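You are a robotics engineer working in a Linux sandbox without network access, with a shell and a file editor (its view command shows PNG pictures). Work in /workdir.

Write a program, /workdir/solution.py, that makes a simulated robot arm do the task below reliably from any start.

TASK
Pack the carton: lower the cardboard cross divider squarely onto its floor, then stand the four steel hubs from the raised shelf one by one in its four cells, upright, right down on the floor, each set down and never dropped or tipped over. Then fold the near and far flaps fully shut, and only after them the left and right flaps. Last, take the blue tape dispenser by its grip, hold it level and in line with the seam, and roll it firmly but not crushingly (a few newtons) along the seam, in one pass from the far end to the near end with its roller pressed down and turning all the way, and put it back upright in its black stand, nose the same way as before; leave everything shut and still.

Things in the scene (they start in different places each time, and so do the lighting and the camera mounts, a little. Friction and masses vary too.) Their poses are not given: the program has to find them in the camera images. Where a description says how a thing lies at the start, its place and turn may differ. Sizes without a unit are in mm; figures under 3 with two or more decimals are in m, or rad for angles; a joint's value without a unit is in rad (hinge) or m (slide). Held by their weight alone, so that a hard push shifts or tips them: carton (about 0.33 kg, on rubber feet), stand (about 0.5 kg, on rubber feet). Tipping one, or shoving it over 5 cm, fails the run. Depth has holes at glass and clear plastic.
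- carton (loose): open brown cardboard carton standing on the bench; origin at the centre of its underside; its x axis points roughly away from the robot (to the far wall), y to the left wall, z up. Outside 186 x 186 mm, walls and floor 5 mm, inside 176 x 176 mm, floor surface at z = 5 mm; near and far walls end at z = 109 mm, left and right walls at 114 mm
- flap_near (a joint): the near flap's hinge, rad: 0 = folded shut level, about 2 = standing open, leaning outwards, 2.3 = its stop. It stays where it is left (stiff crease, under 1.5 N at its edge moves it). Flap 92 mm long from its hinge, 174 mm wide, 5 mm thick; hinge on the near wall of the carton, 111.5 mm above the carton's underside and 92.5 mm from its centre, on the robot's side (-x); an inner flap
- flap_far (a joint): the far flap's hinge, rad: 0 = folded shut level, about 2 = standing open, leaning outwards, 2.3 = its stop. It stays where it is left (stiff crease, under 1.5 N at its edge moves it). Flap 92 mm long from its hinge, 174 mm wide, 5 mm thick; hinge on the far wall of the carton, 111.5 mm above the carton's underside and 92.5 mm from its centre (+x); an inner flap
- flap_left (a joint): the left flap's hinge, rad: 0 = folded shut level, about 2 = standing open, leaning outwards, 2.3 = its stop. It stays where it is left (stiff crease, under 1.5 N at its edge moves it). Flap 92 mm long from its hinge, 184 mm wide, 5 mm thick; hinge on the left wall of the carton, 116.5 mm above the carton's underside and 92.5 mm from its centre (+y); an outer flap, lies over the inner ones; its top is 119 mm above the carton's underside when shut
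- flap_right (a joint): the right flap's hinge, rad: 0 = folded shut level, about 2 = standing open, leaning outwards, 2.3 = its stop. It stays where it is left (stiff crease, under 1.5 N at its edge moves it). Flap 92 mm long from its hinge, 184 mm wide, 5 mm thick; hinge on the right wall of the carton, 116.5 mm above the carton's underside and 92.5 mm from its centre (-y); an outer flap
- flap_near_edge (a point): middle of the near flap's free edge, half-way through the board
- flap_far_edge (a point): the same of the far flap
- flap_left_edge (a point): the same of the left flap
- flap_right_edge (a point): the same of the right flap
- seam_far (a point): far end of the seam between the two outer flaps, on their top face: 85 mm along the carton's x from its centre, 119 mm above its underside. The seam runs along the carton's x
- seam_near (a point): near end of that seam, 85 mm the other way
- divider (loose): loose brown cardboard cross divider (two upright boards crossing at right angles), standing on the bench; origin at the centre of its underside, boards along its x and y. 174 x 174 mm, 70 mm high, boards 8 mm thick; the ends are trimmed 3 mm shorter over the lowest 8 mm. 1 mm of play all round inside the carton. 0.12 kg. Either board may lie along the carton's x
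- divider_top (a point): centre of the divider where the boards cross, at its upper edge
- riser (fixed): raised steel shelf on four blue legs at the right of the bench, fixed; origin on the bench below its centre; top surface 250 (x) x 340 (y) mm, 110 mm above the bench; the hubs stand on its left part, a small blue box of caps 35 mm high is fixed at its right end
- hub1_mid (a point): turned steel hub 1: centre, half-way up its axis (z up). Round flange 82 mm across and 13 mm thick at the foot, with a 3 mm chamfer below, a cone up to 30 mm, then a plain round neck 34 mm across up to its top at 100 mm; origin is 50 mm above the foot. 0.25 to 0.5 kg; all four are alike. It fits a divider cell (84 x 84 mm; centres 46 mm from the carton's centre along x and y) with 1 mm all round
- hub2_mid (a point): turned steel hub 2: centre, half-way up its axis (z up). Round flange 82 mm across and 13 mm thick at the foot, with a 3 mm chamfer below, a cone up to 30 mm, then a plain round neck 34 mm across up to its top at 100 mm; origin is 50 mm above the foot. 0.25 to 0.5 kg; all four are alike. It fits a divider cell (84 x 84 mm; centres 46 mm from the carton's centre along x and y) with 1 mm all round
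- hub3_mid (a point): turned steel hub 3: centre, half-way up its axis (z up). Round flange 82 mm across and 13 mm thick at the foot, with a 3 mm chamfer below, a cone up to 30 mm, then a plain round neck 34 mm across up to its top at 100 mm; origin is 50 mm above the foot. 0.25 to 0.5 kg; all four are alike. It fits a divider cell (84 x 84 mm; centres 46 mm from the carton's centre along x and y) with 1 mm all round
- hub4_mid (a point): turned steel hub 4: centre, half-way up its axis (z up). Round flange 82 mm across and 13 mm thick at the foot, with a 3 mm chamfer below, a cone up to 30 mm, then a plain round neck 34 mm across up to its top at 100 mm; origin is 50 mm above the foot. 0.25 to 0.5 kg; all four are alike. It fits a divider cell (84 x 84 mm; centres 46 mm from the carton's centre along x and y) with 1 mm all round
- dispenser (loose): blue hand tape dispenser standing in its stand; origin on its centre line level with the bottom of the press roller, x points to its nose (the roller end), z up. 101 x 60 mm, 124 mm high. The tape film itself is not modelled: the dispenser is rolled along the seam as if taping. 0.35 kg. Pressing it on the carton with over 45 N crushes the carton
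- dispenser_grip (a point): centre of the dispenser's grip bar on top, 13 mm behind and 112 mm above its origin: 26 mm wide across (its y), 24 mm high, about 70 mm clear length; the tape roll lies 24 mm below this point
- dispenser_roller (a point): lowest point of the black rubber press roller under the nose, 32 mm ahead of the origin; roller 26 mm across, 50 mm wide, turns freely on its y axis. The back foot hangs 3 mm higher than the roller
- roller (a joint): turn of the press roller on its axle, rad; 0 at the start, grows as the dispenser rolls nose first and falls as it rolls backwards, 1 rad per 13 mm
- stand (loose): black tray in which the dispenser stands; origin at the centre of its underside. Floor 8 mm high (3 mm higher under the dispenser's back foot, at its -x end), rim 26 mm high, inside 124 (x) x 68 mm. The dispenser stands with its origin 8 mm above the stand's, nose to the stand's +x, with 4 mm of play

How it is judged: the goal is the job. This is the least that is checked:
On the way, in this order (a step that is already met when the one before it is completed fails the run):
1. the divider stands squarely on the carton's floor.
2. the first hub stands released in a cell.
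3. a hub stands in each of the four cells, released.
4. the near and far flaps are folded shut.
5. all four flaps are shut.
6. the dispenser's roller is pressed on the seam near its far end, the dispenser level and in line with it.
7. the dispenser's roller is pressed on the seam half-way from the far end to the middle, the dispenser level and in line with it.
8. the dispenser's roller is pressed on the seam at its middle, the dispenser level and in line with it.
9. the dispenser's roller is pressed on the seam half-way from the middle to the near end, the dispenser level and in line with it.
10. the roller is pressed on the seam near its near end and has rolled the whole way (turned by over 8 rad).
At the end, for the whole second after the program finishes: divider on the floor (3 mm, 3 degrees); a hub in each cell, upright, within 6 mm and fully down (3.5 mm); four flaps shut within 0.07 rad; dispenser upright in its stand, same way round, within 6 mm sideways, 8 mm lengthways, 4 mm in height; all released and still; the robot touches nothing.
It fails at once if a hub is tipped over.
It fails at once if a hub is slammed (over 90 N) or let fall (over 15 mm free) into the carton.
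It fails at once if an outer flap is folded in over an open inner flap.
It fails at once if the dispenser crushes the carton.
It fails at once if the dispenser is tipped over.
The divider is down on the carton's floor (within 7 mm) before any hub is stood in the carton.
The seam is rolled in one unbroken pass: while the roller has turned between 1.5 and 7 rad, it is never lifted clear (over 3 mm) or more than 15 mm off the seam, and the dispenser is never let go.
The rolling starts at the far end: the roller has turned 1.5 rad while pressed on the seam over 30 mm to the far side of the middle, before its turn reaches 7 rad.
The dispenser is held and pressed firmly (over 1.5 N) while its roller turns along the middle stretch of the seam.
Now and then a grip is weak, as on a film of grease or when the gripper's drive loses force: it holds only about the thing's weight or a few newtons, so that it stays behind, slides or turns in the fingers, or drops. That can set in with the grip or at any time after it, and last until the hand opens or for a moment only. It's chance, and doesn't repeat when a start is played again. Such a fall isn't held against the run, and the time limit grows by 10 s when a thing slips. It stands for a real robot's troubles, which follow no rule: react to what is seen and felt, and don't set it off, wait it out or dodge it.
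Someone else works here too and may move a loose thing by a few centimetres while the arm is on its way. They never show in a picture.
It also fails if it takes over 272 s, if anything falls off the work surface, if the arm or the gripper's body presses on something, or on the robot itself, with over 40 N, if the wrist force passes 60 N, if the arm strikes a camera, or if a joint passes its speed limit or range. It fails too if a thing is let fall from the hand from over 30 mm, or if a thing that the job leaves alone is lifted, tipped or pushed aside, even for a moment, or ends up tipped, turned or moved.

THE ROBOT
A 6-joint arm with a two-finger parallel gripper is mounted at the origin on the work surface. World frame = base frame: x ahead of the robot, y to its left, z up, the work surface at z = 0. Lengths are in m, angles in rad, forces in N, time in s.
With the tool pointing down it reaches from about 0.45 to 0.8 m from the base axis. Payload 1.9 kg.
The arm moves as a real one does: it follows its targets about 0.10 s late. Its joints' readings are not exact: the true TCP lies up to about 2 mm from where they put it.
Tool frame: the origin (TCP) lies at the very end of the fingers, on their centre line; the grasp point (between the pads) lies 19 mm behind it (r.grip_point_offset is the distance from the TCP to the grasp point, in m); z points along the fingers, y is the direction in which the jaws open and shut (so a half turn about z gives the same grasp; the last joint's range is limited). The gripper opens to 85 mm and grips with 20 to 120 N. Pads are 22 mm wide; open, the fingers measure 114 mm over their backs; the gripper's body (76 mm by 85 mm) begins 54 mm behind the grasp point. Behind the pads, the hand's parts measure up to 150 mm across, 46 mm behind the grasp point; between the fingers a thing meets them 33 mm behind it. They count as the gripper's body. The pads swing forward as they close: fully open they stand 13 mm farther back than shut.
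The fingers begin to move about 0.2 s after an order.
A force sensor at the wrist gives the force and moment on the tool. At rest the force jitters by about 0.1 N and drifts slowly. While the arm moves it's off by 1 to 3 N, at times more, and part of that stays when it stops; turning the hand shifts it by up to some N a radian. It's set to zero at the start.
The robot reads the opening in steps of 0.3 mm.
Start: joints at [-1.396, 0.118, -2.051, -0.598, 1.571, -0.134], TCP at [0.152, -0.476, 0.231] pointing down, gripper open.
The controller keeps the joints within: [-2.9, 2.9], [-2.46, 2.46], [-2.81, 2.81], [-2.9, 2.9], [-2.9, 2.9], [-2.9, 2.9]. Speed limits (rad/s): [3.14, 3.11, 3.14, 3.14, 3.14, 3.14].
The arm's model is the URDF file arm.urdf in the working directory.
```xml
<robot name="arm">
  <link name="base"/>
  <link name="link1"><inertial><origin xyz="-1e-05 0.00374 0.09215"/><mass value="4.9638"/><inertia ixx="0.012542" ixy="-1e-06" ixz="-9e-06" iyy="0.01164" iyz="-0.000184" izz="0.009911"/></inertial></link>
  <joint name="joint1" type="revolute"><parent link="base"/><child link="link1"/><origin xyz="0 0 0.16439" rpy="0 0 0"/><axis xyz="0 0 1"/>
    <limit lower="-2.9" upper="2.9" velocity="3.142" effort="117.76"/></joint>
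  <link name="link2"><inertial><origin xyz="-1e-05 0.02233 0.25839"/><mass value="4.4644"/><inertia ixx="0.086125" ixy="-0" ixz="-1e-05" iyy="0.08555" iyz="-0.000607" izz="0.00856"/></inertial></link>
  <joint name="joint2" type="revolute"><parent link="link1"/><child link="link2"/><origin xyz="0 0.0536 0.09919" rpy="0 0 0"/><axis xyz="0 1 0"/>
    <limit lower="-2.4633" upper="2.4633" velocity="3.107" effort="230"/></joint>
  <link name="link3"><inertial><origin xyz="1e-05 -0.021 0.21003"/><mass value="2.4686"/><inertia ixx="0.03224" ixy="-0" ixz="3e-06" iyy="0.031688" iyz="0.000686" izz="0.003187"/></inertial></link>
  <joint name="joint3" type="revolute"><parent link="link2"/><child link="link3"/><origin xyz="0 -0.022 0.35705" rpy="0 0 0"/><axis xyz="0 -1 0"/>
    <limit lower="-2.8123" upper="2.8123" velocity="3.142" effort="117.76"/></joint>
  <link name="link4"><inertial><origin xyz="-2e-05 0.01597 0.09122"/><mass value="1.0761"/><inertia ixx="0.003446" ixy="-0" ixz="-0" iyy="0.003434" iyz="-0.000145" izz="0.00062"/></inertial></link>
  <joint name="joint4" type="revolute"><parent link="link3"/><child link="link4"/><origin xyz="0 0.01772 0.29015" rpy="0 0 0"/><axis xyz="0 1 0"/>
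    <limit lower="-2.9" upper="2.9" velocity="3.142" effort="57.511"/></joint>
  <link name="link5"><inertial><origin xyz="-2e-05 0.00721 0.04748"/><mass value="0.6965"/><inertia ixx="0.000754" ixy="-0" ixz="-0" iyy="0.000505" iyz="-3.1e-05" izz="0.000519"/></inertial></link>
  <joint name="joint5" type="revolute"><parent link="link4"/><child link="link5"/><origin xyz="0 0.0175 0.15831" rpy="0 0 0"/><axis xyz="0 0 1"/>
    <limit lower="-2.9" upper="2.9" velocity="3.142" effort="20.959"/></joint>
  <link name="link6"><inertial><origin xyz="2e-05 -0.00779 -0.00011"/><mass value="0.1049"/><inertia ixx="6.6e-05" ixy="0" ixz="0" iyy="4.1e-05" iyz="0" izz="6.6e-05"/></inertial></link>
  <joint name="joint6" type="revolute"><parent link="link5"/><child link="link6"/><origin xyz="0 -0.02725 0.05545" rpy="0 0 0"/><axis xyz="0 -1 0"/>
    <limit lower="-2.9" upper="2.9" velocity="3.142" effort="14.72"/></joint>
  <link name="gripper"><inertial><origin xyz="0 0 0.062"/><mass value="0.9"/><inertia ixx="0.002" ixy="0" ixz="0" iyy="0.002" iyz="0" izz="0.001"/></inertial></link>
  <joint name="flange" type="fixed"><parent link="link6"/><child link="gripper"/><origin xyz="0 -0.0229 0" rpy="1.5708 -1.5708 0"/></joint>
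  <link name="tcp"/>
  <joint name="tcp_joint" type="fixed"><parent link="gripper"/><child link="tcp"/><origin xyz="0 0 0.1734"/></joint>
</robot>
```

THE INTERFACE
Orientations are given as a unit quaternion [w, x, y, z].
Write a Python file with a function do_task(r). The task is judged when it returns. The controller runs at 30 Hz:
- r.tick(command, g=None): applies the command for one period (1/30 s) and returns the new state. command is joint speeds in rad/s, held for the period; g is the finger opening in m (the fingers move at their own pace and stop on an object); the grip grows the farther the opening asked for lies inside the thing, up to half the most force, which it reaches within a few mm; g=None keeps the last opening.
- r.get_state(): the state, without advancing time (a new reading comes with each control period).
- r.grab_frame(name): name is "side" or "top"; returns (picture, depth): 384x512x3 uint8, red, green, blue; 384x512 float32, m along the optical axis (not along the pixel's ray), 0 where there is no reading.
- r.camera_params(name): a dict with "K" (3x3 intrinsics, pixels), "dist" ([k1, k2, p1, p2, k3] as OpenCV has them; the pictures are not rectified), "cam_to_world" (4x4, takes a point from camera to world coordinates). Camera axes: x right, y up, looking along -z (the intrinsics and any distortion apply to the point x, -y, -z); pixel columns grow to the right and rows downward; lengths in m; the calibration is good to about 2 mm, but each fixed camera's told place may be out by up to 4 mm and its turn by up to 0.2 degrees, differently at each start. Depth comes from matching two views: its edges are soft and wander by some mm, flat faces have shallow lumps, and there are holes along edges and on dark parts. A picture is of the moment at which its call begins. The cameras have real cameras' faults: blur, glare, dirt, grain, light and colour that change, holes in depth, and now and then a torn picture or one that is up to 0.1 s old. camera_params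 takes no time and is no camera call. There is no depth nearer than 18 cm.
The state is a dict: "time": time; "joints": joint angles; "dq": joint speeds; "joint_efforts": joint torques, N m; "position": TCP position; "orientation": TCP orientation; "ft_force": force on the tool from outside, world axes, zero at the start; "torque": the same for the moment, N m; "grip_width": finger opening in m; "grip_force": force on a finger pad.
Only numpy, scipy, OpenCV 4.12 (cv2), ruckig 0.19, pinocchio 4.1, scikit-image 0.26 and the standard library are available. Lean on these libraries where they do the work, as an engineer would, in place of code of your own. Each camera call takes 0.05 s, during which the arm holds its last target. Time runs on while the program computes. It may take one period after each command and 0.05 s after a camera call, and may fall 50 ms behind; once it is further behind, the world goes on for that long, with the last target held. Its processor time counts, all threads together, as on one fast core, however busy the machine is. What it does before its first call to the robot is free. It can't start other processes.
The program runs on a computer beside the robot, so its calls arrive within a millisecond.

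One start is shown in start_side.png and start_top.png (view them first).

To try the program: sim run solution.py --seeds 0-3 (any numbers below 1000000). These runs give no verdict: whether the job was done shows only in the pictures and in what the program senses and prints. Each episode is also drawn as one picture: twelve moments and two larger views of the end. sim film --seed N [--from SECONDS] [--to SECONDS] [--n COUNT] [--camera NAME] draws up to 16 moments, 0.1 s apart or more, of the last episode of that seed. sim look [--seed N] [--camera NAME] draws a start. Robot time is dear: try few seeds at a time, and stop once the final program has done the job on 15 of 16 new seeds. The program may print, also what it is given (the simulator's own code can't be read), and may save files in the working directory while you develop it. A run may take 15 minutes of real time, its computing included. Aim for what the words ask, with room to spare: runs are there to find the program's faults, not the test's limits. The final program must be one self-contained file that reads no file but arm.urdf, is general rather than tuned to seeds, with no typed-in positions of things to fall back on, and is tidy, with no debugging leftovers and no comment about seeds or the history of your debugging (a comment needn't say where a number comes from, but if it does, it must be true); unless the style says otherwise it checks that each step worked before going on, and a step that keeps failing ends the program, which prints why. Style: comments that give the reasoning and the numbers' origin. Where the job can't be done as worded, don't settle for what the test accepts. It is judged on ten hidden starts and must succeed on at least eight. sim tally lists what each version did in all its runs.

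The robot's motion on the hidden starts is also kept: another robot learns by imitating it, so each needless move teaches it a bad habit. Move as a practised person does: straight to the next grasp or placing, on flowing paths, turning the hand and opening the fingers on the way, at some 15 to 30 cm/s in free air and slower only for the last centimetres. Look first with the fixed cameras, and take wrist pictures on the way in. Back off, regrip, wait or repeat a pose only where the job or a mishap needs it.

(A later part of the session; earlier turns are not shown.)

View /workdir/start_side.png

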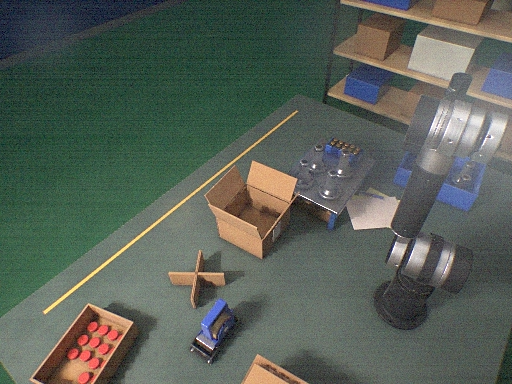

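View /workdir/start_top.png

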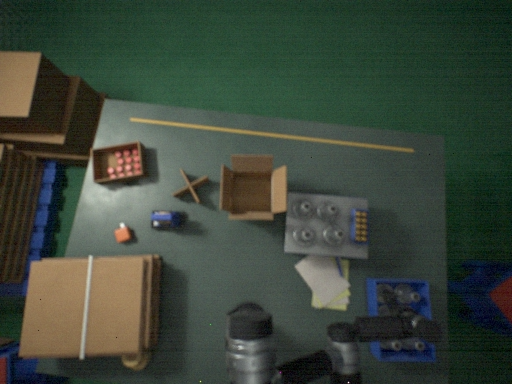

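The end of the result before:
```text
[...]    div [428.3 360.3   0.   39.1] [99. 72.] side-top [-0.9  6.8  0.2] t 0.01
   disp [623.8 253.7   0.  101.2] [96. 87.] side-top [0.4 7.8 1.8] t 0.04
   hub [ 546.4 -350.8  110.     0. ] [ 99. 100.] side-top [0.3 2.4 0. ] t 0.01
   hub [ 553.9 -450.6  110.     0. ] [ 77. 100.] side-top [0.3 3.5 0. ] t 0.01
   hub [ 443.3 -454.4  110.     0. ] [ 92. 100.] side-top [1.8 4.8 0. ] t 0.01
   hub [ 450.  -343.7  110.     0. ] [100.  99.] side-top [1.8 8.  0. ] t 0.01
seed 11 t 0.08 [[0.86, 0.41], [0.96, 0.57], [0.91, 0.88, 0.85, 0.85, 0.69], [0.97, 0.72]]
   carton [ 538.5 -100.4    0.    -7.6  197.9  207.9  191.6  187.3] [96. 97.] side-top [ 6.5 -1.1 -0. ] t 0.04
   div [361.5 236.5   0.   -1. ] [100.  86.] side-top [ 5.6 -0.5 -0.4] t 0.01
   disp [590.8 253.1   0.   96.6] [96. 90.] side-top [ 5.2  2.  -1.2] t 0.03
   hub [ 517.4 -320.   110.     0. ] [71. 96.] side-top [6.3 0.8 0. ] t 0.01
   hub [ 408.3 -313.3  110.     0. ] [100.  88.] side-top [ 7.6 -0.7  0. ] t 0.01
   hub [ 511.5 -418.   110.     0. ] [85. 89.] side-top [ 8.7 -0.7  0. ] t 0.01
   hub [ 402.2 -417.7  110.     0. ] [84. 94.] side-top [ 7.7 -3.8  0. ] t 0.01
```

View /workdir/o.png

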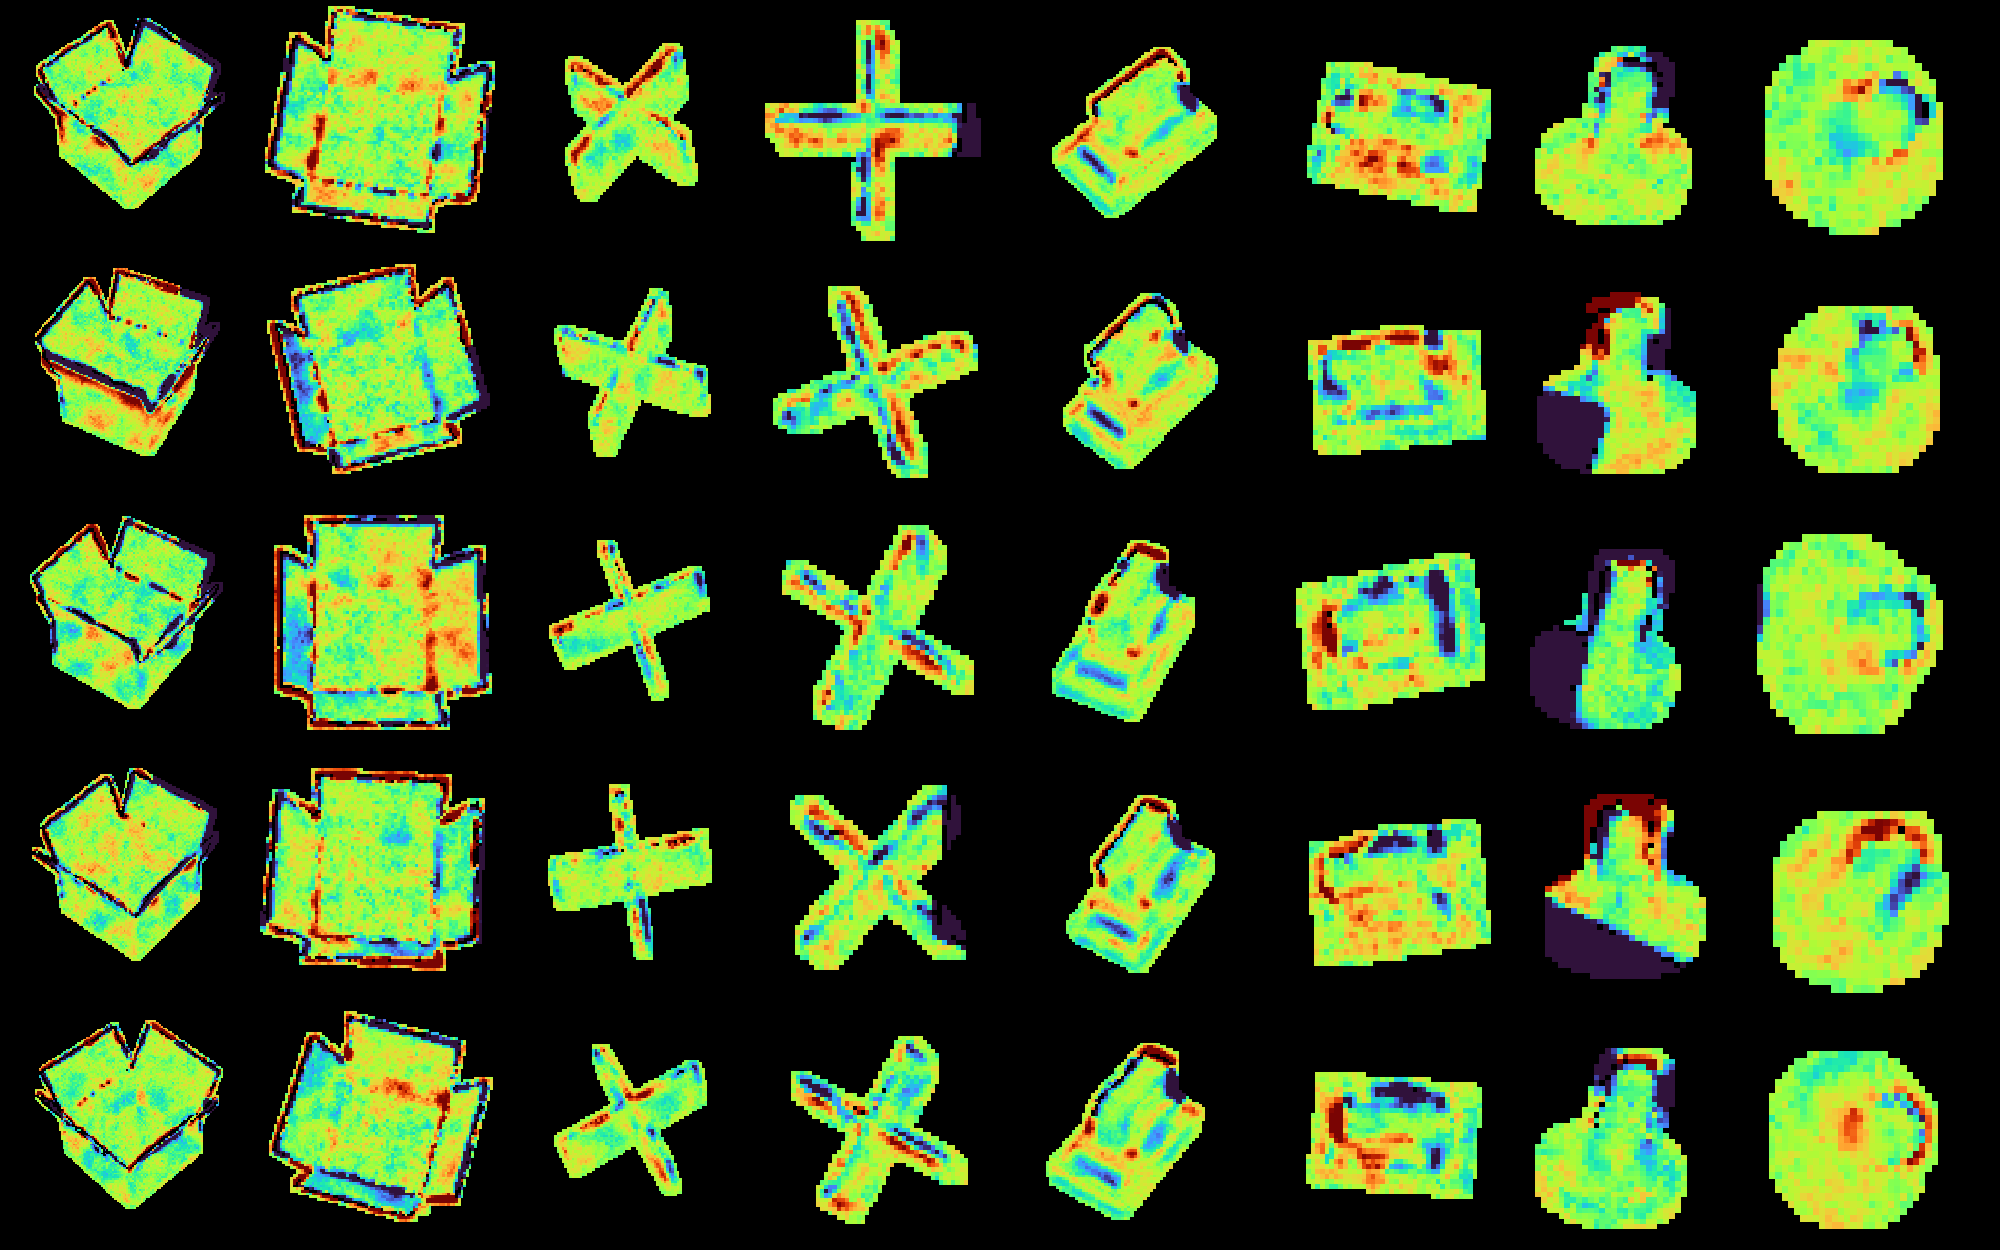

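```bash
cd /workdir; cat > mot.py <<'E'
import pinocchio as pin
DT=1/30
class Arm:
    def __init__(s,r):
        s.r=r; s.model=pin.buildModelFromUrdf('arm.urdf'); s.data=s.model.createData(); s.tcp=s.model.getFrameId('tcp')
        s.state=r.get_state(); s.q=np.array(s.state['joints'])
        pin.framesForwardKinematics(s.model,s.data,s.q); T=s.data.oMf[s.tcp]
        s.at=np.array([*T.translation,np.arctan2(T.rotation[1,0],T.rotation[0,0])]); s.speed=0.; s.opening=None
    def ik(s,at,q):
        R=rot_z(at[3])@np.diag([1.,-1,-1])
        for _ in range(20):
            J=pin.computeFrameJacobian(s.model,s.data,q,s.tcp,pin.LOCAL_WORLD_ALIGNED)
            T=pin.updateFramePlacement(s.model,s.data,s.tcp)
            e=np.r_[at[:3]-T.translation,pin.log3(R@T.rotation.T)]
            if abs(e).max()<1e-6: return q
            q=q+np.linalg.solve(J,e)
        raise RuntimeError('ik')
    def step(s,at=None):
        at=s.at if at is None else np.array(at,float)
        q=s.ik(at,s.q); s.state=s.r.tick((q-s.q)/DT,s.opening)
        s.speed=np.linalg.norm(at[:3]-s.at[:3])/DT; s.q,s.at=q,at
    def wait(s,t):
        s.speed=0
        for _ in range(round(t/DT)): s.step()
    def wrench(s): return np.r_[s.state['ft_force'],s.state['torque']]
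    def plan(s,way,end=0.,acc=.7):
        P=np.array([s.at]+[w[0] for w in way],float); W=np.array([1,1,1,.14])
        pts=[P[:1]]; lim=[[way[0][1]]]
        for i,(p,v,blend) in enumerate(way,1):
            L=np.linalg.norm((P[i]-P[i-1])*W); a=b=P[i]
            if i<len(way):
                M=np.linalg.norm((P[i+1]-P[i])*W)
                a=P[i]+(pts[-1][-1]-P[i])*min(1,blend/max(np.linalg.norm((pts[-1][-1]-P[i])*W),1e-9))
                b=P[i]+(P[i+1]-P[i])*min(blend/M,1 if i==len(way)-1 else .5)
            n=int(np.linalg.norm((a-pts[-1][-1])*W)/.001)
            if n>0: pts.append(np.linspace(pts[-1][-1],a,n+2)[1:]); lim.append(np.full(n+1,v))
            if i<len(way):
                t=np.linspace(0,1,int(2*blend/.001)+3)[1:,None]
                pts.append((1-t)**2*a+2*t*(1-t)*P[i]+t*t*b); lim.append(v+(way[i][1]-v)*t[:,0])
        X=np.vstack(pts); v=np.concatenate(lim)
        if len(X)<3: return P[-1:]
        d=np.diff(X*W,axis=0); ds=np.linalg.norm(d,axis=1)+1e-9; u=d/ds[:,None]
        bend=np.linalg.norm(np.diff(u,axis=0),axis=1)/ds[1:]
        v[1:-1]=np.minimum(v[1:-1],np.sqrt(acc/(bend+1e-6))); v[0],v[-1]=s.speed,end
        S=np.r_[0,np.cumsum(ds)]; e=v*v
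        e=np.minimum.accumulate(e-2*acc*S)+2*acc*S
        e=np.minimum.accumulate((e+2*acc*S)[::-1])[::-1]-2*acc*S
        v=np.sqrt(np.maximum(e,0)); T=np.r_[0,np.cumsum(2*ds/(v[1:]+v[:-1]+1e-9))]
        t=np.linspace(0,T[-1],int(np.ceil(T[-1]/DT))+1)[1:]
        from scipy.interpolate import CubicHermiteSpline
        sv=CubicHermiteSpline(T,S,v)(t)
        return np.array([np.interp(sv,S,x) for x in X.T]).T
    def move(s,way,end=0.):
        for at in s.plan(way,end): s.step(at)
        s.speed=end
E
cat > log.py <<'E'

import pickle as _pk, time as _tm
class _R:
    def __init__(s,r): s.r=r; s.L=[]; s.F=[]; s.N=[]; s.grip_point_offset=r.grip_point_offset; s.C={}
    def tick(s,c,g=None):
        st=s.r.tick(c,g); a=_ARM[0].at if _ARM else np.zeros(4)
        s.L.append(np.r_[st['time'],st['position'],st['ft_force'],st['torque'],st['grip_width'],st['grip_force'],a,-1 if g is None else g,st['joints'],c]); return st
    def get_state(s): return s.r.get_state()
    def camera_params(s,n): s.C[n]=s.r.camera_params(n); return s.C[n]
    def grab_frame(s,n):
        t=s.r.get_state()['time']; f=s.r.grab_frame(n); s.F.append((t,n,f)); return f
_ARM=[]
_init=Arm.__init__
def _i(s,*a): _init(s,*a); _ARM.append(s)
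Arm.__init__=_i
_task=do_task
_print=print
def print(*a):
    _print('%.1f'%_ARM[0].state['time'] if _ARM else '',*a)
def do_task(r):
    R=_R(r)
    try: _task(R)
    finally:
        _pk.dump(dict(L=np.array(R.L),F=R.F,C=R.C),open('data/run_%d.pkl'%(_tm.time()*1000),'wb'))
E
cat > job0.py <<'E'
np.seterr(all='ignore'); np.set_printoptions(suppress=True,precision=4,linewidth=200)
def near(a,ref,per): return ref+(a-ref+per/2)%per-per/2
def do_task(r):
    cams={n:Camera(r.camera_params(n)) for n in('side','top')}
    arm=Arm(r)
    def look(names=('side','top'),n=1):
        return [(k,cams[k],merge([r.grab_frame(k)[1] for _ in range(n)])*np.float32(cams[k].scale)) for k in names]
    V=look(n=3)
    for k,c,D in V: c.level(D); D*=c.scale
    lo,hi=(.3,-.6),(.85,.6)
    c=search(V,*T_CARTON,lo,hi,np.radians(np.arange(-44,45,4)))[0][1]
    FC=lambda V,p,free=[0,1,3]:fit(V,carton_shape,p,free,.15,.2)
    FD=lambda V,p:fit(V,divider_shape,p,[0,1,3],.095,.07,fine=2)
    FH=lambda V,p:fit(V,hub_shape,p,[0,1],.045,.1,fine=2)
    c=FC(V,[*c,2,2,2,2],[0,1,3,4,5,6,7])[0]
    d=FD(V,search(V,*T_DIV,lo,hi,np.radians(np.arange(-44,45,4)))[0][1])[0]
    df=np.mean([f(V[:1],p)[0][:2]-f(V[1:],p)[0][:2] for f,p in((FC,c),(FD,d))],0)
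    cams['side'].eye[:2]-=df/2; cams['top'].eye[:2]+=df/2
    c=FC(V,c,[0,1,3,4,5,6,7])[0]; d=FD(V,d)[0]
    H=[FH(V,h[1]+[0,0,.11,0])[0] for h in search(V,*T_HUB,lo,hi,[0],4)]
    H.sort(key=lambda h:-h[1])
    e=search(V,*T_DISP,lo,hi,np.radians(np.arange(0,180,8)))[0][1]; e[:3]+=rot_z(e[3])@[.013,0,0]
    e=fit(V,racked_shape,e,[0,1,3],.075,.135)[0]
    print(c,d,H,e)
    def P(o,x,y,z,yaw): return np.r_[o[:2]+rot_z(o[3])[:2,:2]@[x,y],z,yaw]
    def up(z): return np.r_[arm.at[:2],z,arm.at[3]]
    def down(z,v,lim):
        w0=arm.wrench()
        while arm.at[2]>z:
            arm.step(arm.at-[0,0,v*DT,0])
            if (arm.wrench()-w0)[2]>lim: print('contact',arm.state['position'],arm.wrench()-w0); arm.wait(.5); print('  after',arm.state['position'],arm.at,arm.wrench()-w0); return True
    y=near(d[3]+np.pi/4,-.3+.8,np.pi/2); arm.opening=.06
    arm.move([(up(.27),.3,.05),(P(d,0,0,.27,y),.3,.1),(P(d,0,0,.13,y),.2,0)],.1)
    print('div',FD(look(['side']),d))
    arm.move([(P(d,0,0,.04,y),.1,0)]); arm.opening=0; arm.wait(1.)
    d2,q=FD(look(['side']),d); print('held',d2,q,arm.state['grip_width'])
    y2=near(c[3]+np.pi/4,y,np.pi/2)
    arm.move([(up(.265),.2,.03),(P(c,0,0,.265,y2),.25,.04),(P(c,0,0,.2,y2),.15,0)],.05)
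    print('carton',FC(look(['side']),c))
    c[:2]+=d[:2]-d2[:2]
    arm.move([(P(c,0,0,.165,y2),.06,0)],.02)
    down(.04,.02,3)
    if arm.at[2]>.055: return
    arm.opening=.05; arm.wait(.6); print('carton',FC(look(['side']),c))
    for h,(sx,sy) in zip(H,((1,1),(-1,1),(1,-1),(-1,-1))):
        h[:2]+=d[:2]-d2[:2]
        y=near(c[3]+np.pi/4+(np.pi/2 if sx*sy<0 else 0),arm.at[3],np.pi)
        arm.move([(up(.25),.25,.04),(P(h,0,0,.25,y),.3,.03),(P(h,0,0,.23,y),.1,0)],.1)
        print('hub',h,FH(look(['side']),h))
        arm.move([(P(h,0,0,.172,y),.1,0)]); arm.opening=0; arm.wait(.8)
        print('held',FH(look(['side']),h),arm.state['grip_width'])
        x0,y0=sx*.046,sy*.046
        arm.move([(up(.30),.2,.02),(P(c,x0,y0,.30,y),.25,.04),(P(c,x0,y0,.23,y),.15,0)],.1)
        print('carton',FC(look(['side']),c))
        arm.move([(P(c,x0,y0,.185,y),.1,0)],.02)
        down(.06,.02,4)
        if arm.at[2]>.075: return
        arm.opening=.05; arm.wait(.6)
    arm.move([(up(.25),.25,0)])
E
cat vis.py mot.py job0.py log.py > dev.py; time sim run dev.py --seeds 0; ls pics data
```

```text
seed 0: stopped at 11.55 s: the arm or the gripper's body pressed on something with over 40 N (gripper body on divider_c2) (11.55 s, 0.34 s of it while the program computed)
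  peaks (forces smoothed over 0.04 s; joint_speed as a share of its limit): {'wrist_N': 8.86, 'joint_speed': 0.26}
  printed:
    0.0 [ 0.5578 -0.0314  0.     -0.1379  2.1249  2.1283  1.9586  2.0201] [0.6701 0.1904 0.     0.0244] [array([ 0.5393, -0.2568,  0.11  ,  0.    ]), array([ 0.4126, -0.2626,  0.11  ,  0.    ]), array([ 0.4167, -0.3813,  0.11  ,  0.    ]), array([ 0.529 , -0.3913,  0.11  ,  0.    ])] [0.4078 0.3328 0.     1.41  ]
    4.6 div (array([0.6696, 0.1901, 0.    , 0.0329]), [np.float64(0.9871194379391101)])
    6.6 held [0.6726 0.189  0.     0.0371] [np.float64(0.8444700460829493)] 0.029051999999999998
    9.5 carton (array([ 0.5581, -0.0309,  0.    , -0.142 ,  2.1249,  2.1283,  1.9586,  2.0201]), [np.float64(0.7490526315789474)])
    11.5 contact [ 0.5554 -0.0303  0.1396] [-1.1083 -3.292   5.5924 -0.1283 -0.0807  0.1799]
seed 0 drawn, picture: /workdir/pics/film_13_0.png
1 run
data:
run_1799222258092.pkl
s0.pkl
s1.pkl
s10.pkl
s11.pkl
s2.pkl
s3.pkl
s4.pkl
s5.pkl
s6.pkl
s7.pkl
s8.pkl
s9.pkl

pics:
film_13_0.png
look_1.png

real	0m17.749s
user	0m0.038s
sys	0m0.000s
```

```bash
cd /workdir; cat > pl.py <<'E'
import pickle,glob,sys,numpy as np
np.set_printoptions(suppress=True,precision=2,linewidth=220)
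f=sorted(glob.glob('data/run_*'))[int(sys.argv[1])]; L=pickle.load(open(f,'rb'))['L']
a,b,k=float(sys.argv[2]),float(sys.argv[3]),int(sys.argv[4])
for l in L[(L[:,0]>=a)&(L[:,0]<=b)][::k]:
    print('%.2f'%l[0],' '.join('%6.1f'%(x*1e3) for x in l[1:4]),'|',' '.join('%6.1f'%(x*1e3) for x in l[12:15]),'| F',' '.join('%5.1f'%x for x in l[4:7]),'M',' '.join('%6.3f'%x for x in l[7:10]),'w %.1f %.0f'%(l[10]*1e3,l[11]))
E
python3 pl.py -1 0 10.9 4;python3 pl.py -1 10.9 12 1; sim film --seed 0 --from 5 --to 11.5 --n 6
```

View /workdir/pics/film_13_0.png

```text
0.68  151.9 -476.1  230.8 |  151.9 -476.1  230.8 | F  -0.0   0.1   0.1 M -0.005 -0.016  0.003 w 85.3 0
0.81  151.8 -475.4  231.3 |  152.1 -475.8  236.9 | F  -0.5  -0.1  -0.9 M -0.007 -0.004  0.009 w 85.3 0
0.94  152.2 -473.4  243.4 |  155.5 -471.6  253.3 | F  -0.9  -1.2  -1.2 M -0.033  0.036 -0.006 w 73.2 0
1.07  158.7 -466.1  260.5 |  164.9 -459.4  265.7 | F  -0.6   0.5   0.7 M -0.039  0.018 -0.002 w 60.0 0
1.21  173.1 -450.6  271.7 |  182.2 -437.2  270.0 | F   0.4   0.5   0.4 M -0.045  0.051 -0.008 w 60.0 0
1.34  194.3 -423.2  272.3 |  205.0 -407.8  270.0 | F  -1.1   0.7  -1.9 M -0.011  0.025 -0.011 w 60.0 0
1.48  217.8 -393.1  272.0 |  228.1 -378.1  270.0 | F   0.0   0.3   0.5 M  0.004  0.028  0.006 w 60.0 0
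1.61  241.3 -363.3  272.2 |  251.3 -348.3  270.0 | F  -0.3   1.8   1.0 M  0.005 -0.007  0.004 w 60.0 0
1.74  264.6 -333.6  272.3 |  274.4 -318.5  270.0 | F  -0.1   0.4   0.2 M  0.009  0.007 -0.001 w 60.0 0
1.88  288.0 -303.8  272.3 |  297.5 -288.8  270.0 | F   0.2  -0.3   0.1 M  0.005  0.023 -0.004 w 60.0 0
2.01  311.4 -274.1  272.4 |  320.7 -259.0  270.0 | F   0.4  -0.8   0.0 M  0.003  0.026 -0.003 w 60.0 0
2.14  334.5 -244.1  272.4 |  343.8 -229.3  270.0 | F  -1.5   0.8   0.4 M -0.007  0.014 -0.011 w 60.0 0
2.27  356.1 -212.8  271.2 |  366.9 -199.5  270.0 | F   0.7   0.7   0.5 M  0.012  0.027  0.015 w 60.0 0
2.41  378.4 -182.6  270.3 |  390.1 -169.8  270.0 | F   0.4  -0.0  -0.4 M  0.012  0.017  0.012 w 60.0 0
2.54  401.6 -153.1  270.4 |  413.2 -140.0  270.0 | F  -2.5  -0.5   0.3 M -0.002  0.026 -0.002 w 60.0 0
2.67  424.8 -123.5  270.5 |  436.3 -110.3  270.0 | F  -0.0   0.1  -0.6 M  0.002  0.020  0.007 w 60.0 0
2.81  447.9  -94.0  270.5 |  459.5  -80.5  270.0 | F  -0.1  -0.3  -0.6 M -0.014  0.024  0.013 w 60.0 0
2.94  471.1  -64.4  270.5 |  482.6  -50.8  270.0 | F   0.4   0.6  -0.4 M -0.008  0.024  0.016 w 60.0 0
3.08  494.7  -34.9  271.0 |  505.7  -21.0  270.0 | F  -0.6   1.2   1.0 M -0.010  0.011  0.005 w 60.0 0
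3.21  519.0   -5.5  272.1 |  528.9    8.8  270.0 | F  -1.1  -1.4   0.2 M -0.011  0.019  0.004 w 60.0 0
3.34  542.2   24.2  272.1 |  552.0   38.5  270.0 | F  -0.3  -1.7  -0.8 M  0.001  0.029  0.020 w 60.0 0
3.48  565.4   53.9  272.2 |  575.1   68.3  270.0 | F  -0.6  -0.1  -0.9 M -0.011  0.026  0.012 w 60.0 0
3.61  588.6   83.5  272.3 |  598.3   98.0  270.0 | F  -0.8   0.3  -2.1 M -0.012  0.014  0.001 w 60.0 0
3.74  611.9  113.2  272.3 |  621.3  127.6  269.3 | F  -0.8  -1.2  -0.2 M -0.007  0.024  0.021 w 60.0 0
3.88  634.5  141.5  268.7 |  641.8  154.0  260.9 | F   0.8   0.6   1.3 M  0.020  0.001  0.016 w 60.0 0
4.01  650.6  163.6  253.7 |  656.3  172.7  243.6 | F  -0.6   0.8  -0.0 M  0.007  0.008  0.010 w 60.0 0
4.14  662.0  178.3  231.2 |  665.6  184.6  217.9 | F  -0.1  -1.9  -0.1 M  0.010 -0.004  0.007 w 60.0 0
4.28  669.8  186.4  205.5 |  669.5  189.6  189.7 | F   0.3  -0.5   1.3 M  0.018 -0.004 -0.007 w 60.0 0
4.41  671.7  188.6  177.8 |  670.1  190.4  162.7 | F  -1.4   0.7   0.3 M  0.001  0.025  0.017 w 60.0 0
4.54  671.7  188.6  151.5 |  670.1  190.4  138.2 | F   0.3   0.5  -0.9 M -0.007  0.015  0.015 w 60.0 0
4.72  671.2  188.6  130.0 |  670.1  190.4  123.5 | F  -0.4  -0.6   0.2 M -0.012  0.024  0.011 w 60.0 0
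4.86  671.9  189.7  119.6 |  670.1  190.4  110.6 | F   0.0  -1.1   0.2 M -0.019  0.001 -0.001 w 60.0 0
4.99  670.8  190.1  104.2 |  670.1  190.4   97.6 | F   0.4  -0.5   0.1 M -0.027  0.015  0.013 w 60.0 0
5.12  670.5  190.4   90.5 |  670.1  190.4   84.7 | F  -1.8  -0.6  -0.6 M -0.001  0.011  0.012 w 60.0 0
5.26  670.5  190.5   77.5 |  670.1  190.4   71.7 | F  -0.3  -1.1   0.3 M -0.010  0.017  0.014 w 60.0 0
5.39  670.5  190.5   64.4 |  670.1  190.4   58.8 | F  -0.9   0.1  -0.4 M -0.008  0.017  0.006 w 60.0 0
5.53  670.5  190.5   51.4 |  670.1  190.4   45.9 | F  -0.6  -0.7   0.9 M -0.020  0.016  0.009 w 60.0 0
5.66  669.9  190.4   40.7 |  670.1  190.4   40.0 | F  -0.3  -0.3  -0.4 M -0.011  0.025  0.015 w 60.0 0
5.79  670.0  190.4   39.4 |  670.1  190.4   40.0 | F  -0.4  -0.7   0.1 M -0.012  0.009 -0.004 w 60.0 0
5.92  670.0  190.4   39.4 |  670.1  190.4   40.0 | F  -0.4  -0.4   0.1 M -0.004  0.017  0.013 w 46.8 0
6.06  670.4  190.4   39.9 |  670.1  190.4   40.0 | F  -5.2  -2.6  11.3 M -0.216  0.868  0.005 w 29.6 66
6.19  670.5  190.5   40.0 |  670.1  190.4   40.0 | F  -3.3  -2.6   8.0 M -0.201  0.512  0.022 w 29.1 65
6.33  670.5  190.5   40.0 |  670.1  190.4   40.0 | F  -3.3  -2.7   8.1 M -0.213  0.518 -0.000 w 29.1 65
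6.46  670.5  190.5   40.0 |  670.1  190.4   40.0 | F  -3.3  -2.6   8.0 M -0.215  0.513  0.011 w 29.1 65
6.59  670.5  190.5   40.0 |  670.1  190.4   40.0 | F  -3.2  -2.6   8.0 M -0.226  0.519  0.015 w 29.1 65
6.78  670.4  190.5   40.1 |  670.1  190.4   41.5 | F  -0.4  -1.2   1.2 M  0.041 -0.002 -0.003 w 29.1 65
6.91  669.8  190.4   45.6 |  670.1  190.4   53.9 | F  -1.1  -0.1  -1.7 M -0.014  0.025  0.013 w 29.1 65
7.04  668.6  190.2   64.7 |  670.1  190.4   77.8 | F  -0.6  -1.0  -1.3 M  0.007  0.023  0.005 w 29.1 65
7.17  668.6  190.2   91.8 |  670.1  190.4  104.3 | F  -1.1   0.1  -0.5 M  0.004  0.005  0.012 w 29.1 65
7.31  669.0  190.2  118.9 |  670.1  190.4  130.8 | F  -0.3  -0.1  -1.0 M -0.006  0.021 -0.002 w 29.1 65
7.44  668.9  190.2  145.3 |  670.1  190.4  157.4 | F  -1.2   0.9  -1.7 M -0.019  0.009  0.011 w 29.1 65
7.58  669.0  190.2  171.8 |  670.1  190.4  183.9 | F   0.1  -0.1  -2.3 M -0.022  0.015  0.004 w 29.1 65
7.71  669.0  190.2  198.3 |  670.1  190.4  210.5 | F  -0.8   0.5  -1.4 M -0.018  0.017  0.010 w 29.1 65
7.84  669.1  190.2  224.8 |  670.1  190.4  236.9 | F  -0.1  -0.1  -0.9 M -0.017  0.030  0.016 w 29.1 65
7.97  668.1  190.0  248.7 |  667.5  185.3  255.5 | F  -0.8  -0.2  -0.6 M  0.038 -0.014  0.001 w 29.1 65
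8.11  664.1  182.5  263.4 |  660.8  172.1  264.1 | F  -0.3   0.3   0.5 M  0.081 -0.033 -0.008 w 29.1 65
8.24  653.3  161.6  265.8 |  648.5  147.7  265.0 | F   0.1   0.4  -0.7 M  0.034  0.003  0.014 w 29.1 65
8.38  638.6  132.9  265.0 |  633.6  118.3  265.0 | F  -1.0  -1.8  -1.1 M -0.003  0.027 -0.003 w 29.1 65
8.51  623.7  103.1  265.3 |  618.7   88.8  265.0 | F  -1.1   1.3  -1.1 M -0.008  0.014 -0.001 w 29.1 65
8.64  608.9   73.5  265.4 |  603.8   59.3  265.0 | F  -0.5  -2.6  -1.7 M -0.002  0.006 -0.004 w 29.1 65
8.78  594.1   44.0  265.3 |  588.8   29.8  265.0 | F   1.7  -0.5  -1.2 M -0.017  0.008  0.013 w 29.1 65
8.91  579.4   14.7  265.4 |  574.3    1.1  264.9 | F  -0.9  -1.5  -0.9 M -0.039  0.045 -0.001 w 29.1 65
9.04  567.6   -9.6  263.4 |  564.4  -18.5  258.7 | F  -1.3  -1.5   0.4 M -0.068  0.051  0.004 w 29.1 65
9.18  560.7  -23.8  253.4 |  559.2  -28.8  243.6 | F  -0.9  -1.0  -0.6 M -0.034  0.057 -0.006 w 29.1 65
9.31  558.0  -29.6  236.0 |  557.8  -31.4  222.7 | F  -0.9  -1.5  -1.4 M -0.047  0.047 -0.002 w 29.1 65
9.44  557.4  -29.9  215.1 |  557.8  -31.4  204.9 | F  -0.7  -0.0  -0.4 M -0.006  0.027 -0.002 w 29.1 65
9.62  557.4  -29.9  201.0 |  557.6  -31.3  196.3 | F   0.1  -0.5  -0.7 M -0.004  0.017 -0.003 w 29.1 65
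9.76  558.0  -30.3  194.7 |  557.0  -31.0  188.6 | F  -0.1  -0.5  -0.7 M -0.012  0.023  0.020 w 29.1 65
9.89  556.9  -30.5  185.2 |  556.5  -30.7  181.0 | F  -1.3  -0.4  -1.4 M -0.010  0.019  0.010 w 29.1 65
10.03  556.4  -30.5  177.1 |  555.9  -30.4  173.4 | F  -0.7   0.5  -2.0 M  0.001  0.014 -0.004 w 29.1 65
10.16  555.9  -30.4  169.4 |  555.4  -30.1  166.0 | F  -0.8   0.3  -1.7 M -0.002  0.013  0.011 w 29.1 65
10.29  555.2  -30.2  163.9 |  555.3  -30.0  163.0 | F  -0.6  -0.7  -1.2 M  0.007  0.027  0.002 w 29.1 65
10.43  555.8  -30.3  162.1 |  555.3  -30.0  160.3 | F  -0.4  -0.4  -0.8 M -0.003  0.031  0.005 w 29.1 65
10.56  555.7  -30.3  159.5 |  555.3  -30.0  157.7 | F  -0.4  -0.4  -0.9 M -0.003  0.026  0.011 w 29.1 65
10.69  555.7  -30.3  156.7 |  555.3  -30.0  155.0 | F  -0.1  -0.7  -0.6 M -0.015  0.011  0.019 w 29.1 65
10.82  555.6  -30.3  153.9 |  555.3  -30.0  152.3 | F  -0.7  -0.9  -1.1 M -0.007  0.021  0.002 w 29.1 65
10.93  555.6  -30.3  151.9 |  555.3  -30.0  150.3 | F  -0.4  -0.8  -1.2 M -0.001  0.017  0.004 w 29.1 65
10.96  555.6  -30.3  151.2 |  555.3  -30.0  149.7 | F  -0.2  -0.4  -1.3 M -0.005  0.017  0.004 w 29.1 65
10.99  555.6  -30.3  150.6 |  555.3  -30.0  149.0 | F  -0.6  -0.5  -1.2 M  0.008  0.031  0.005 w 29.1 65
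11.03  555.6  -30.3  149.9 |  555.3  -30.0  148.3 | F  -0.4  -0.7  -0.9 M -0.021  0.017 -0.001 w 29.1 65
11.06  555.6  -30.3  149.2 |  555.3  -30.0  147.7 | F  -0.3  -0.4  -1.0 M -0.012  0.025 -0.006 w 29.1 65
11.09  555.6  -30.3  148.6 |  555.3  -30.0  147.0 | F  -0.5  -0.9  -1.2 M -0.012  0.024 -0.001 w 29.1 65
11.12  555.6  -30.3  147.9 |  555.3  -30.0  146.3 | F  -0.8  -0.7  -1.0 M  0.000  0.024  0.012 w 29.1 65
11.16  555.6  -30.3  147.2 |  555.3  -30.0  145.7 | F  -1.0  -0.2  -1.3 M -0.015  0.031  0.013 w 29.1 65
11.19  555.6  -30.3  146.6 |  555.3  -30.0  145.0 | F  -0.9  -0.2  -1.3 M -0.015  0.017  0.029 w 29.1 65
11.22  555.6  -30.3  145.9 |  555.3  -30.0  144.3 | F  -0.6  -0.3  -1.1 M -0.010  0.027  0.016 w 29.1 65
11.26  555.6  -30.3  145.2 |  555.3  -30.0  143.7 | F  -0.8  -0.8  -0.9 M -0.014  0.028  0.013 w 29.1 65
11.29  555.6  -30.3  144.6 |  555.3  -30.0  143.0 | F  -0.9  -0.6  -1.1 M -0.010  0.024  0.011 w 29.1 65
11.32  555.6  -30.3  143.9 |  555.3  -30.0  142.3 | F  -1.1  -0.6  -1.0 M -0.021  0.040  0.002 w 29.1 65
11.36  555.6  -30.3  143.2 |  555.3  -30.0  141.7 | F  -0.8  -0.6  -1.0 M -0.003  0.025  0.001 w 29.1 65
11.39  555.6  -30.3  142.6 |  555.3  -30.0  141.0 | F  -0.7  -0.5  -1.0 M -0.020  0.038  0.009 w 29.1 65
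11.43  555.6  -30.3  141.9 |  555.3  -30.0  140.3 | F  -0.5  -0.9  -1.7 M -0.009  0.027  0.004 w 29.1 65
11.46  555.6  -30.3  141.2 |  555.3  -30.0  139.7 | F  -0.3  -0.6  -1.3 M  0.001  0.023  0.006 w 29.1 65
11.49  555.6  -30.3  140.6 |  555.3  -30.0  139.0 | F  -0.7  -0.3  -1.7 M -0.010  0.028 -0.003 w 29.1 65
11.53  555.4  -30.3  139.6 |  555.3  -30.0  138.3 | F  -1.9  -3.0   3.9 M -0.131 -0.068  0.191 w 29.1 129
picture: /workdir/pics/part_0_0.png
```

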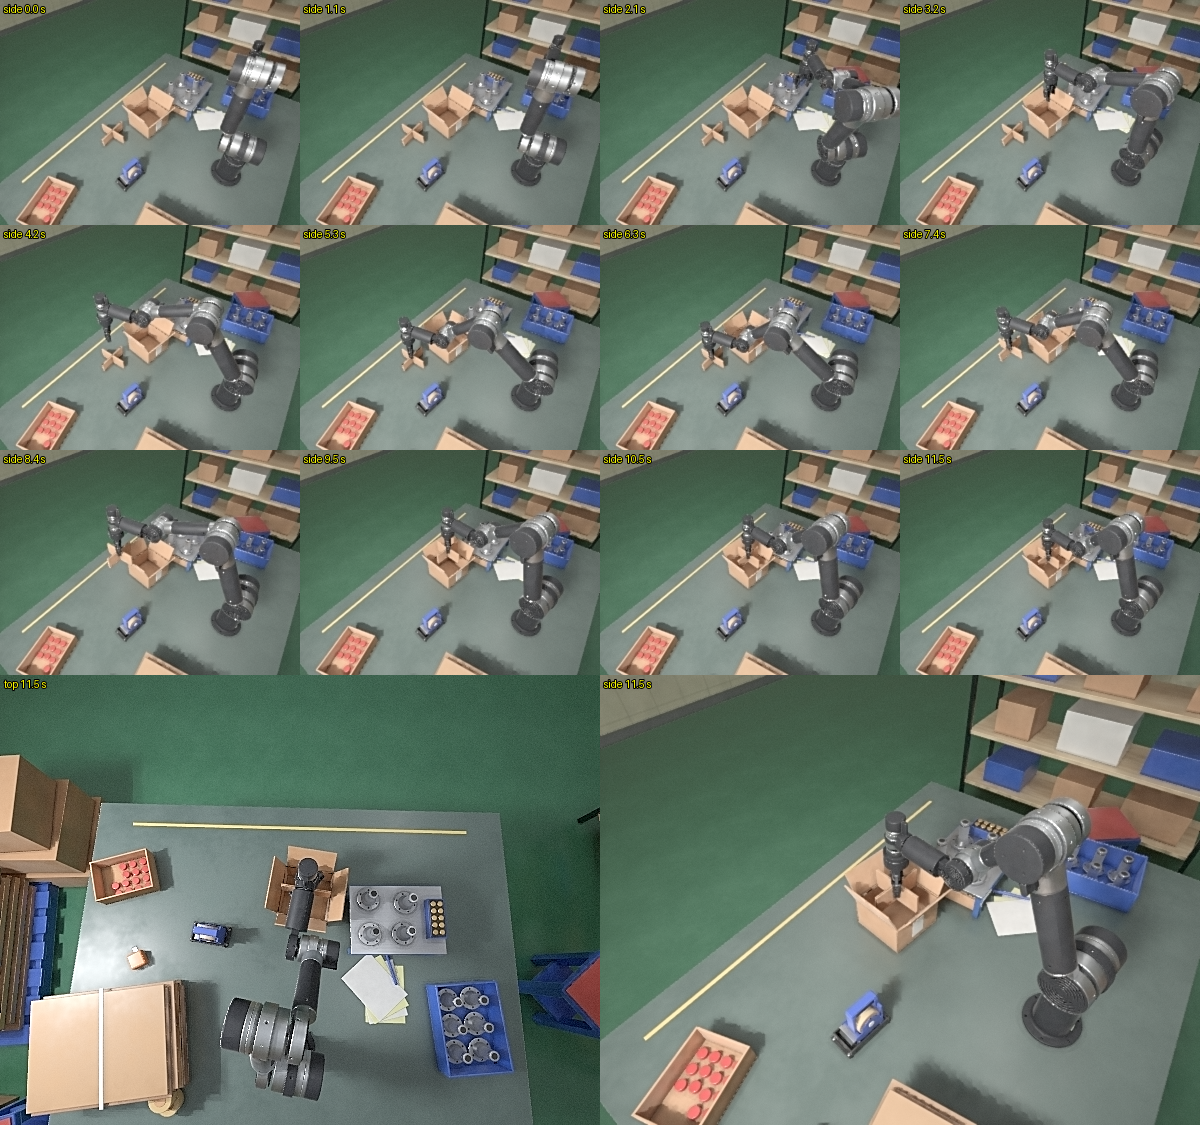

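View /workdir/pics/part_0_0.png

```bash
cd /workdir; python3 pl.py -1 5.6 6.9 1; sim film --seed 0 --from 11.4 --to 11.5 --n 1 --camera wrist; sim film --seed 0 --from 11.0 --to 11.5 --n 1; python3 -c "
import cv2,glob
for f in glob.glob('pics/*'): print(f,cv2.imread(f).shape)"
```

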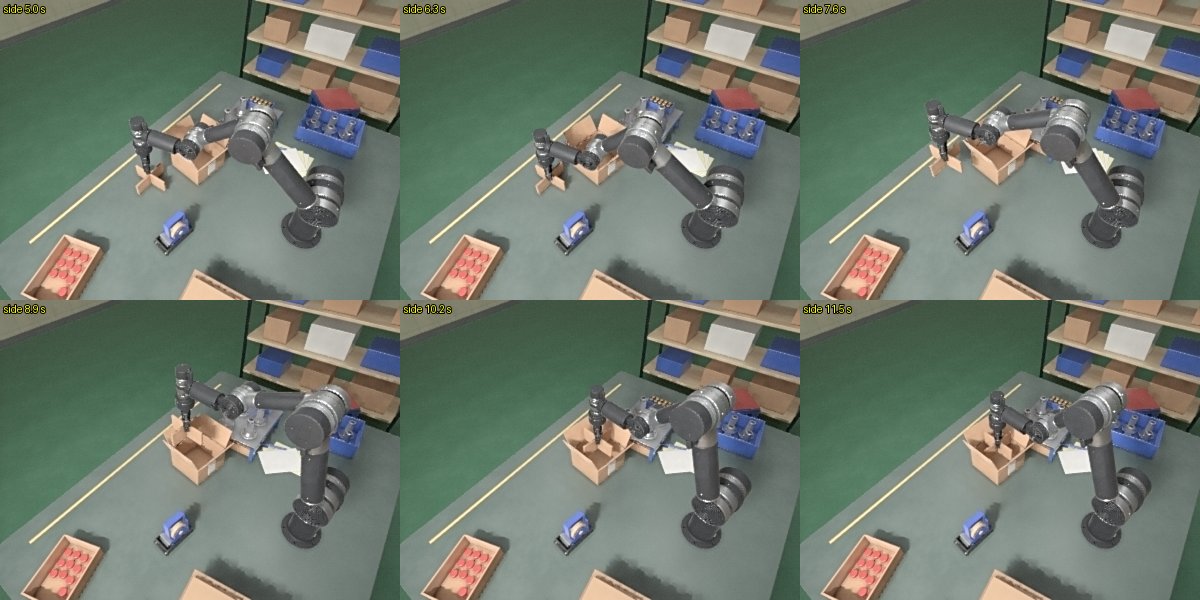

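```text
5.62  670.1  190.4   42.6 |  670.1  190.4   40.4 | F  -0.9  -0.3  -0.4 M -0.013  0.016  0.008 w 60.0 0
5.66  669.9  190.4   40.7 |  670.1  190.4   40.0 | F  -0.3  -0.3  -0.4 M -0.011  0.025  0.015 w 60.0 0
5.69  669.7  190.4   39.5 |  670.1  190.4   40.0 | F  -0.4  -0.5  -0.1 M -0.008  0.030  0.005 w 60.0 0
5.72  669.7  190.4   39.2 |  670.1  190.4   40.0 | F  -0.3  -0.7  -0.3 M -0.005  0.024  0.001 w 60.0 0
5.76  669.9  190.4   39.3 |  670.1  190.4   40.0 | F  -0.3  -0.7   0.5 M -0.001  0.008  0.007 w 60.0 0
5.79  670.0  190.4   39.4 |  670.1  190.4   40.0 | F  -0.4  -0.7   0.1 M -0.012  0.009 -0.004 w 60.0 0
5.83  670.0  190.4   39.4 |  670.1  190.4   40.0 | F  -0.4  -0.5   0.2 M -0.018  0.025 -0.013 w 60.0 0
5.86  670.0  190.4   39.4 |  670.1  190.4   40.0 | F  -0.5  -0.4  -0.1 M -0.014  0.016  0.004 w 56.5 0
5.89  670.0  190.4   39.4 |  670.1  190.4   40.0 | F  -0.5  -0.5  -0.0 M -0.009  0.015  0.000 w 51.6 0
5.92  670.0  190.4   39.4 |  670.1  190.4   40.0 | F  -0.4  -0.4   0.1 M -0.004  0.017  0.013 w 46.8 0
5.96  670.0  190.4   39.4 |  670.1  190.4   40.0 | F  -0.5  -0.4  -0.1 M -0.006  0.013  0.006 w 41.7 0
5.99  670.0  190.4   39.4 |  670.1  190.4   40.0 | F  -1.1  -0.3   0.4 M  0.022  0.133  0.009 w 36.9 0
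6.03  670.1  190.4   39.5 |  670.1  190.4   40.0 | F  -3.4   1.0   8.8 M  0.297  0.521 -0.159 w 32.0 19
6.06  670.4  190.4   39.9 |  670.1  190.4   40.0 | F  -5.2  -2.6  11.3 M -0.216  0.868  0.005 w 29.6 66
6.09  670.5  190.5   40.0 |  670.1  190.4   40.0 | F  -2.5  -2.4   7.4 M -0.205  0.403  0.007 w 29.1 65
6.12  670.5  190.5   40.0 |  670.1  190.4   40.0 | F  -3.1  -2.6   7.9 M -0.206  0.483  0.012 w 29.1 65
6.16  670.5  190.5   40.0 |  670.1  190.4   40.0 | F  -3.2  -2.6   8.1 M -0.210  0.502  0.012 w 29.1 65
6.19  670.5  190.5   40.0 |  670.1  190.4   40.0 | F  -3.3  -2.6   8.0 M -0.201  0.512  0.022 w 29.1 65
6.22  670.5  190.5   40.0 |  670.1  190.4   40.0 | F  -3.3  -2.6   8.0 M -0.200  0.520  0.008 w 29.1 65
6.26  670.5  190.5   40.0 |  670.1  190.4   40.0 | F  -3.3  -2.6   8.1 M -0.211  0.515  0.011 w 29.1 65
6.29  670.5  190.5   40.0 |  670.1  190.4   40.0 | F  -3.3  -2.7   8.1 M -0.210  0.520  0.010 w 29.1 65
6.33  670.5  190.5   40.0 |  670.1  190.4   40.0 | F  -3.3  -2.7   8.1 M -0.213  0.518 -0.000 w 29.1 65
6.36  670.5  190.5   40.0 |  670.1  190.4   40.0 | F  -3.3  -2.6   8.0 M -0.209  0.513  0.021 w 29.1 65
6.39  670.5  190.5   40.0 |  670.1  190.4   40.0 | F  -3.3  -2.7   8.1 M -0.207  0.529  0.011 w 29.1 65
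6.42  670.5  190.5   40.0 |  670.1  190.4   40.0 | F  -3.3  -2.6   8.0 M -0.190  0.515  0.009 w 29.1 65
6.46  670.5  190.5   40.0 |  670.1  190.4   40.0 | F  -3.3  -2.6   8.0 M -0.215  0.513  0.011 w 29.1 65
6.49  670.5  190.5   40.0 |  670.1  190.4   40.0 | F  -3.2  -2.6   8.0 M -0.211  0.506  0.003 w 29.1 65
6.53  670.5  190.5   40.0 |  670.1  190.4   40.0 | F  -3.3  -2.6   8.0 M -0.215  0.513 -0.002 w 29.1 65
6.56  670.5  190.5   40.0 |  670.1  190.4   40.0 | F  -3.2  -2.7   8.0 M -0.218  0.514  0.022 w 29.1 65
6.59  670.5  190.5   40.0 |  670.1  190.4   40.0 | F  -3.2  -2.6   8.0 M -0.226  0.519  0.015 w 29.1 65
6.62  670.5  190.5   40.0 |  670.1  190.4   40.0 | F  -3.3  -2.6   8.1 M -0.208  0.502  0.005 w 29.1 65
6.71  670.5  190.5   40.0 |  670.1  190.4   40.0 | F  -3.3  -2.6   8.0 M -0.209  0.509  0.013 w 29.1 65
6.74  670.5  190.5   40.0 |  670.1  190.4   40.4 | F  -3.2  -2.5   7.9 M -0.208  0.496 -0.003 w 29.1 65
6.78  670.4  190.5   40.1 |  670.1  190.4   41.5 | F  -0.4  -1.2   1.2 M  0.041 -0.002 -0.003 w 29.1 65
6.81  670.5  190.5   40.5 |  670.1  190.4   43.5 | F  -0.4  -0.4  -1.9 M  0.015  0.011  0.003 w 29.1 65
6.84  670.5  190.5   41.5 |  670.1  190.4   46.2 | F  -0.0  -0.8  -1.5 M -0.029 -0.005  0.008 w 29.1 65
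6.88  670.2  190.4   43.1 |  670.1  190.4   49.6 | F  -0.2  -0.5  -1.4 M -0.002  0.025  0.004 w 29.1 65
picture: /workdir/pics/part_1_0.png
pics/film_13_0.png (1125, 1200, 3)
pics/part_0_0.png (600, 1200, 3)
pics/look_1.png (384, 512, 3)
pics/part_1_0.png (450, 1200, 3)
refused: cameras: side, top
```

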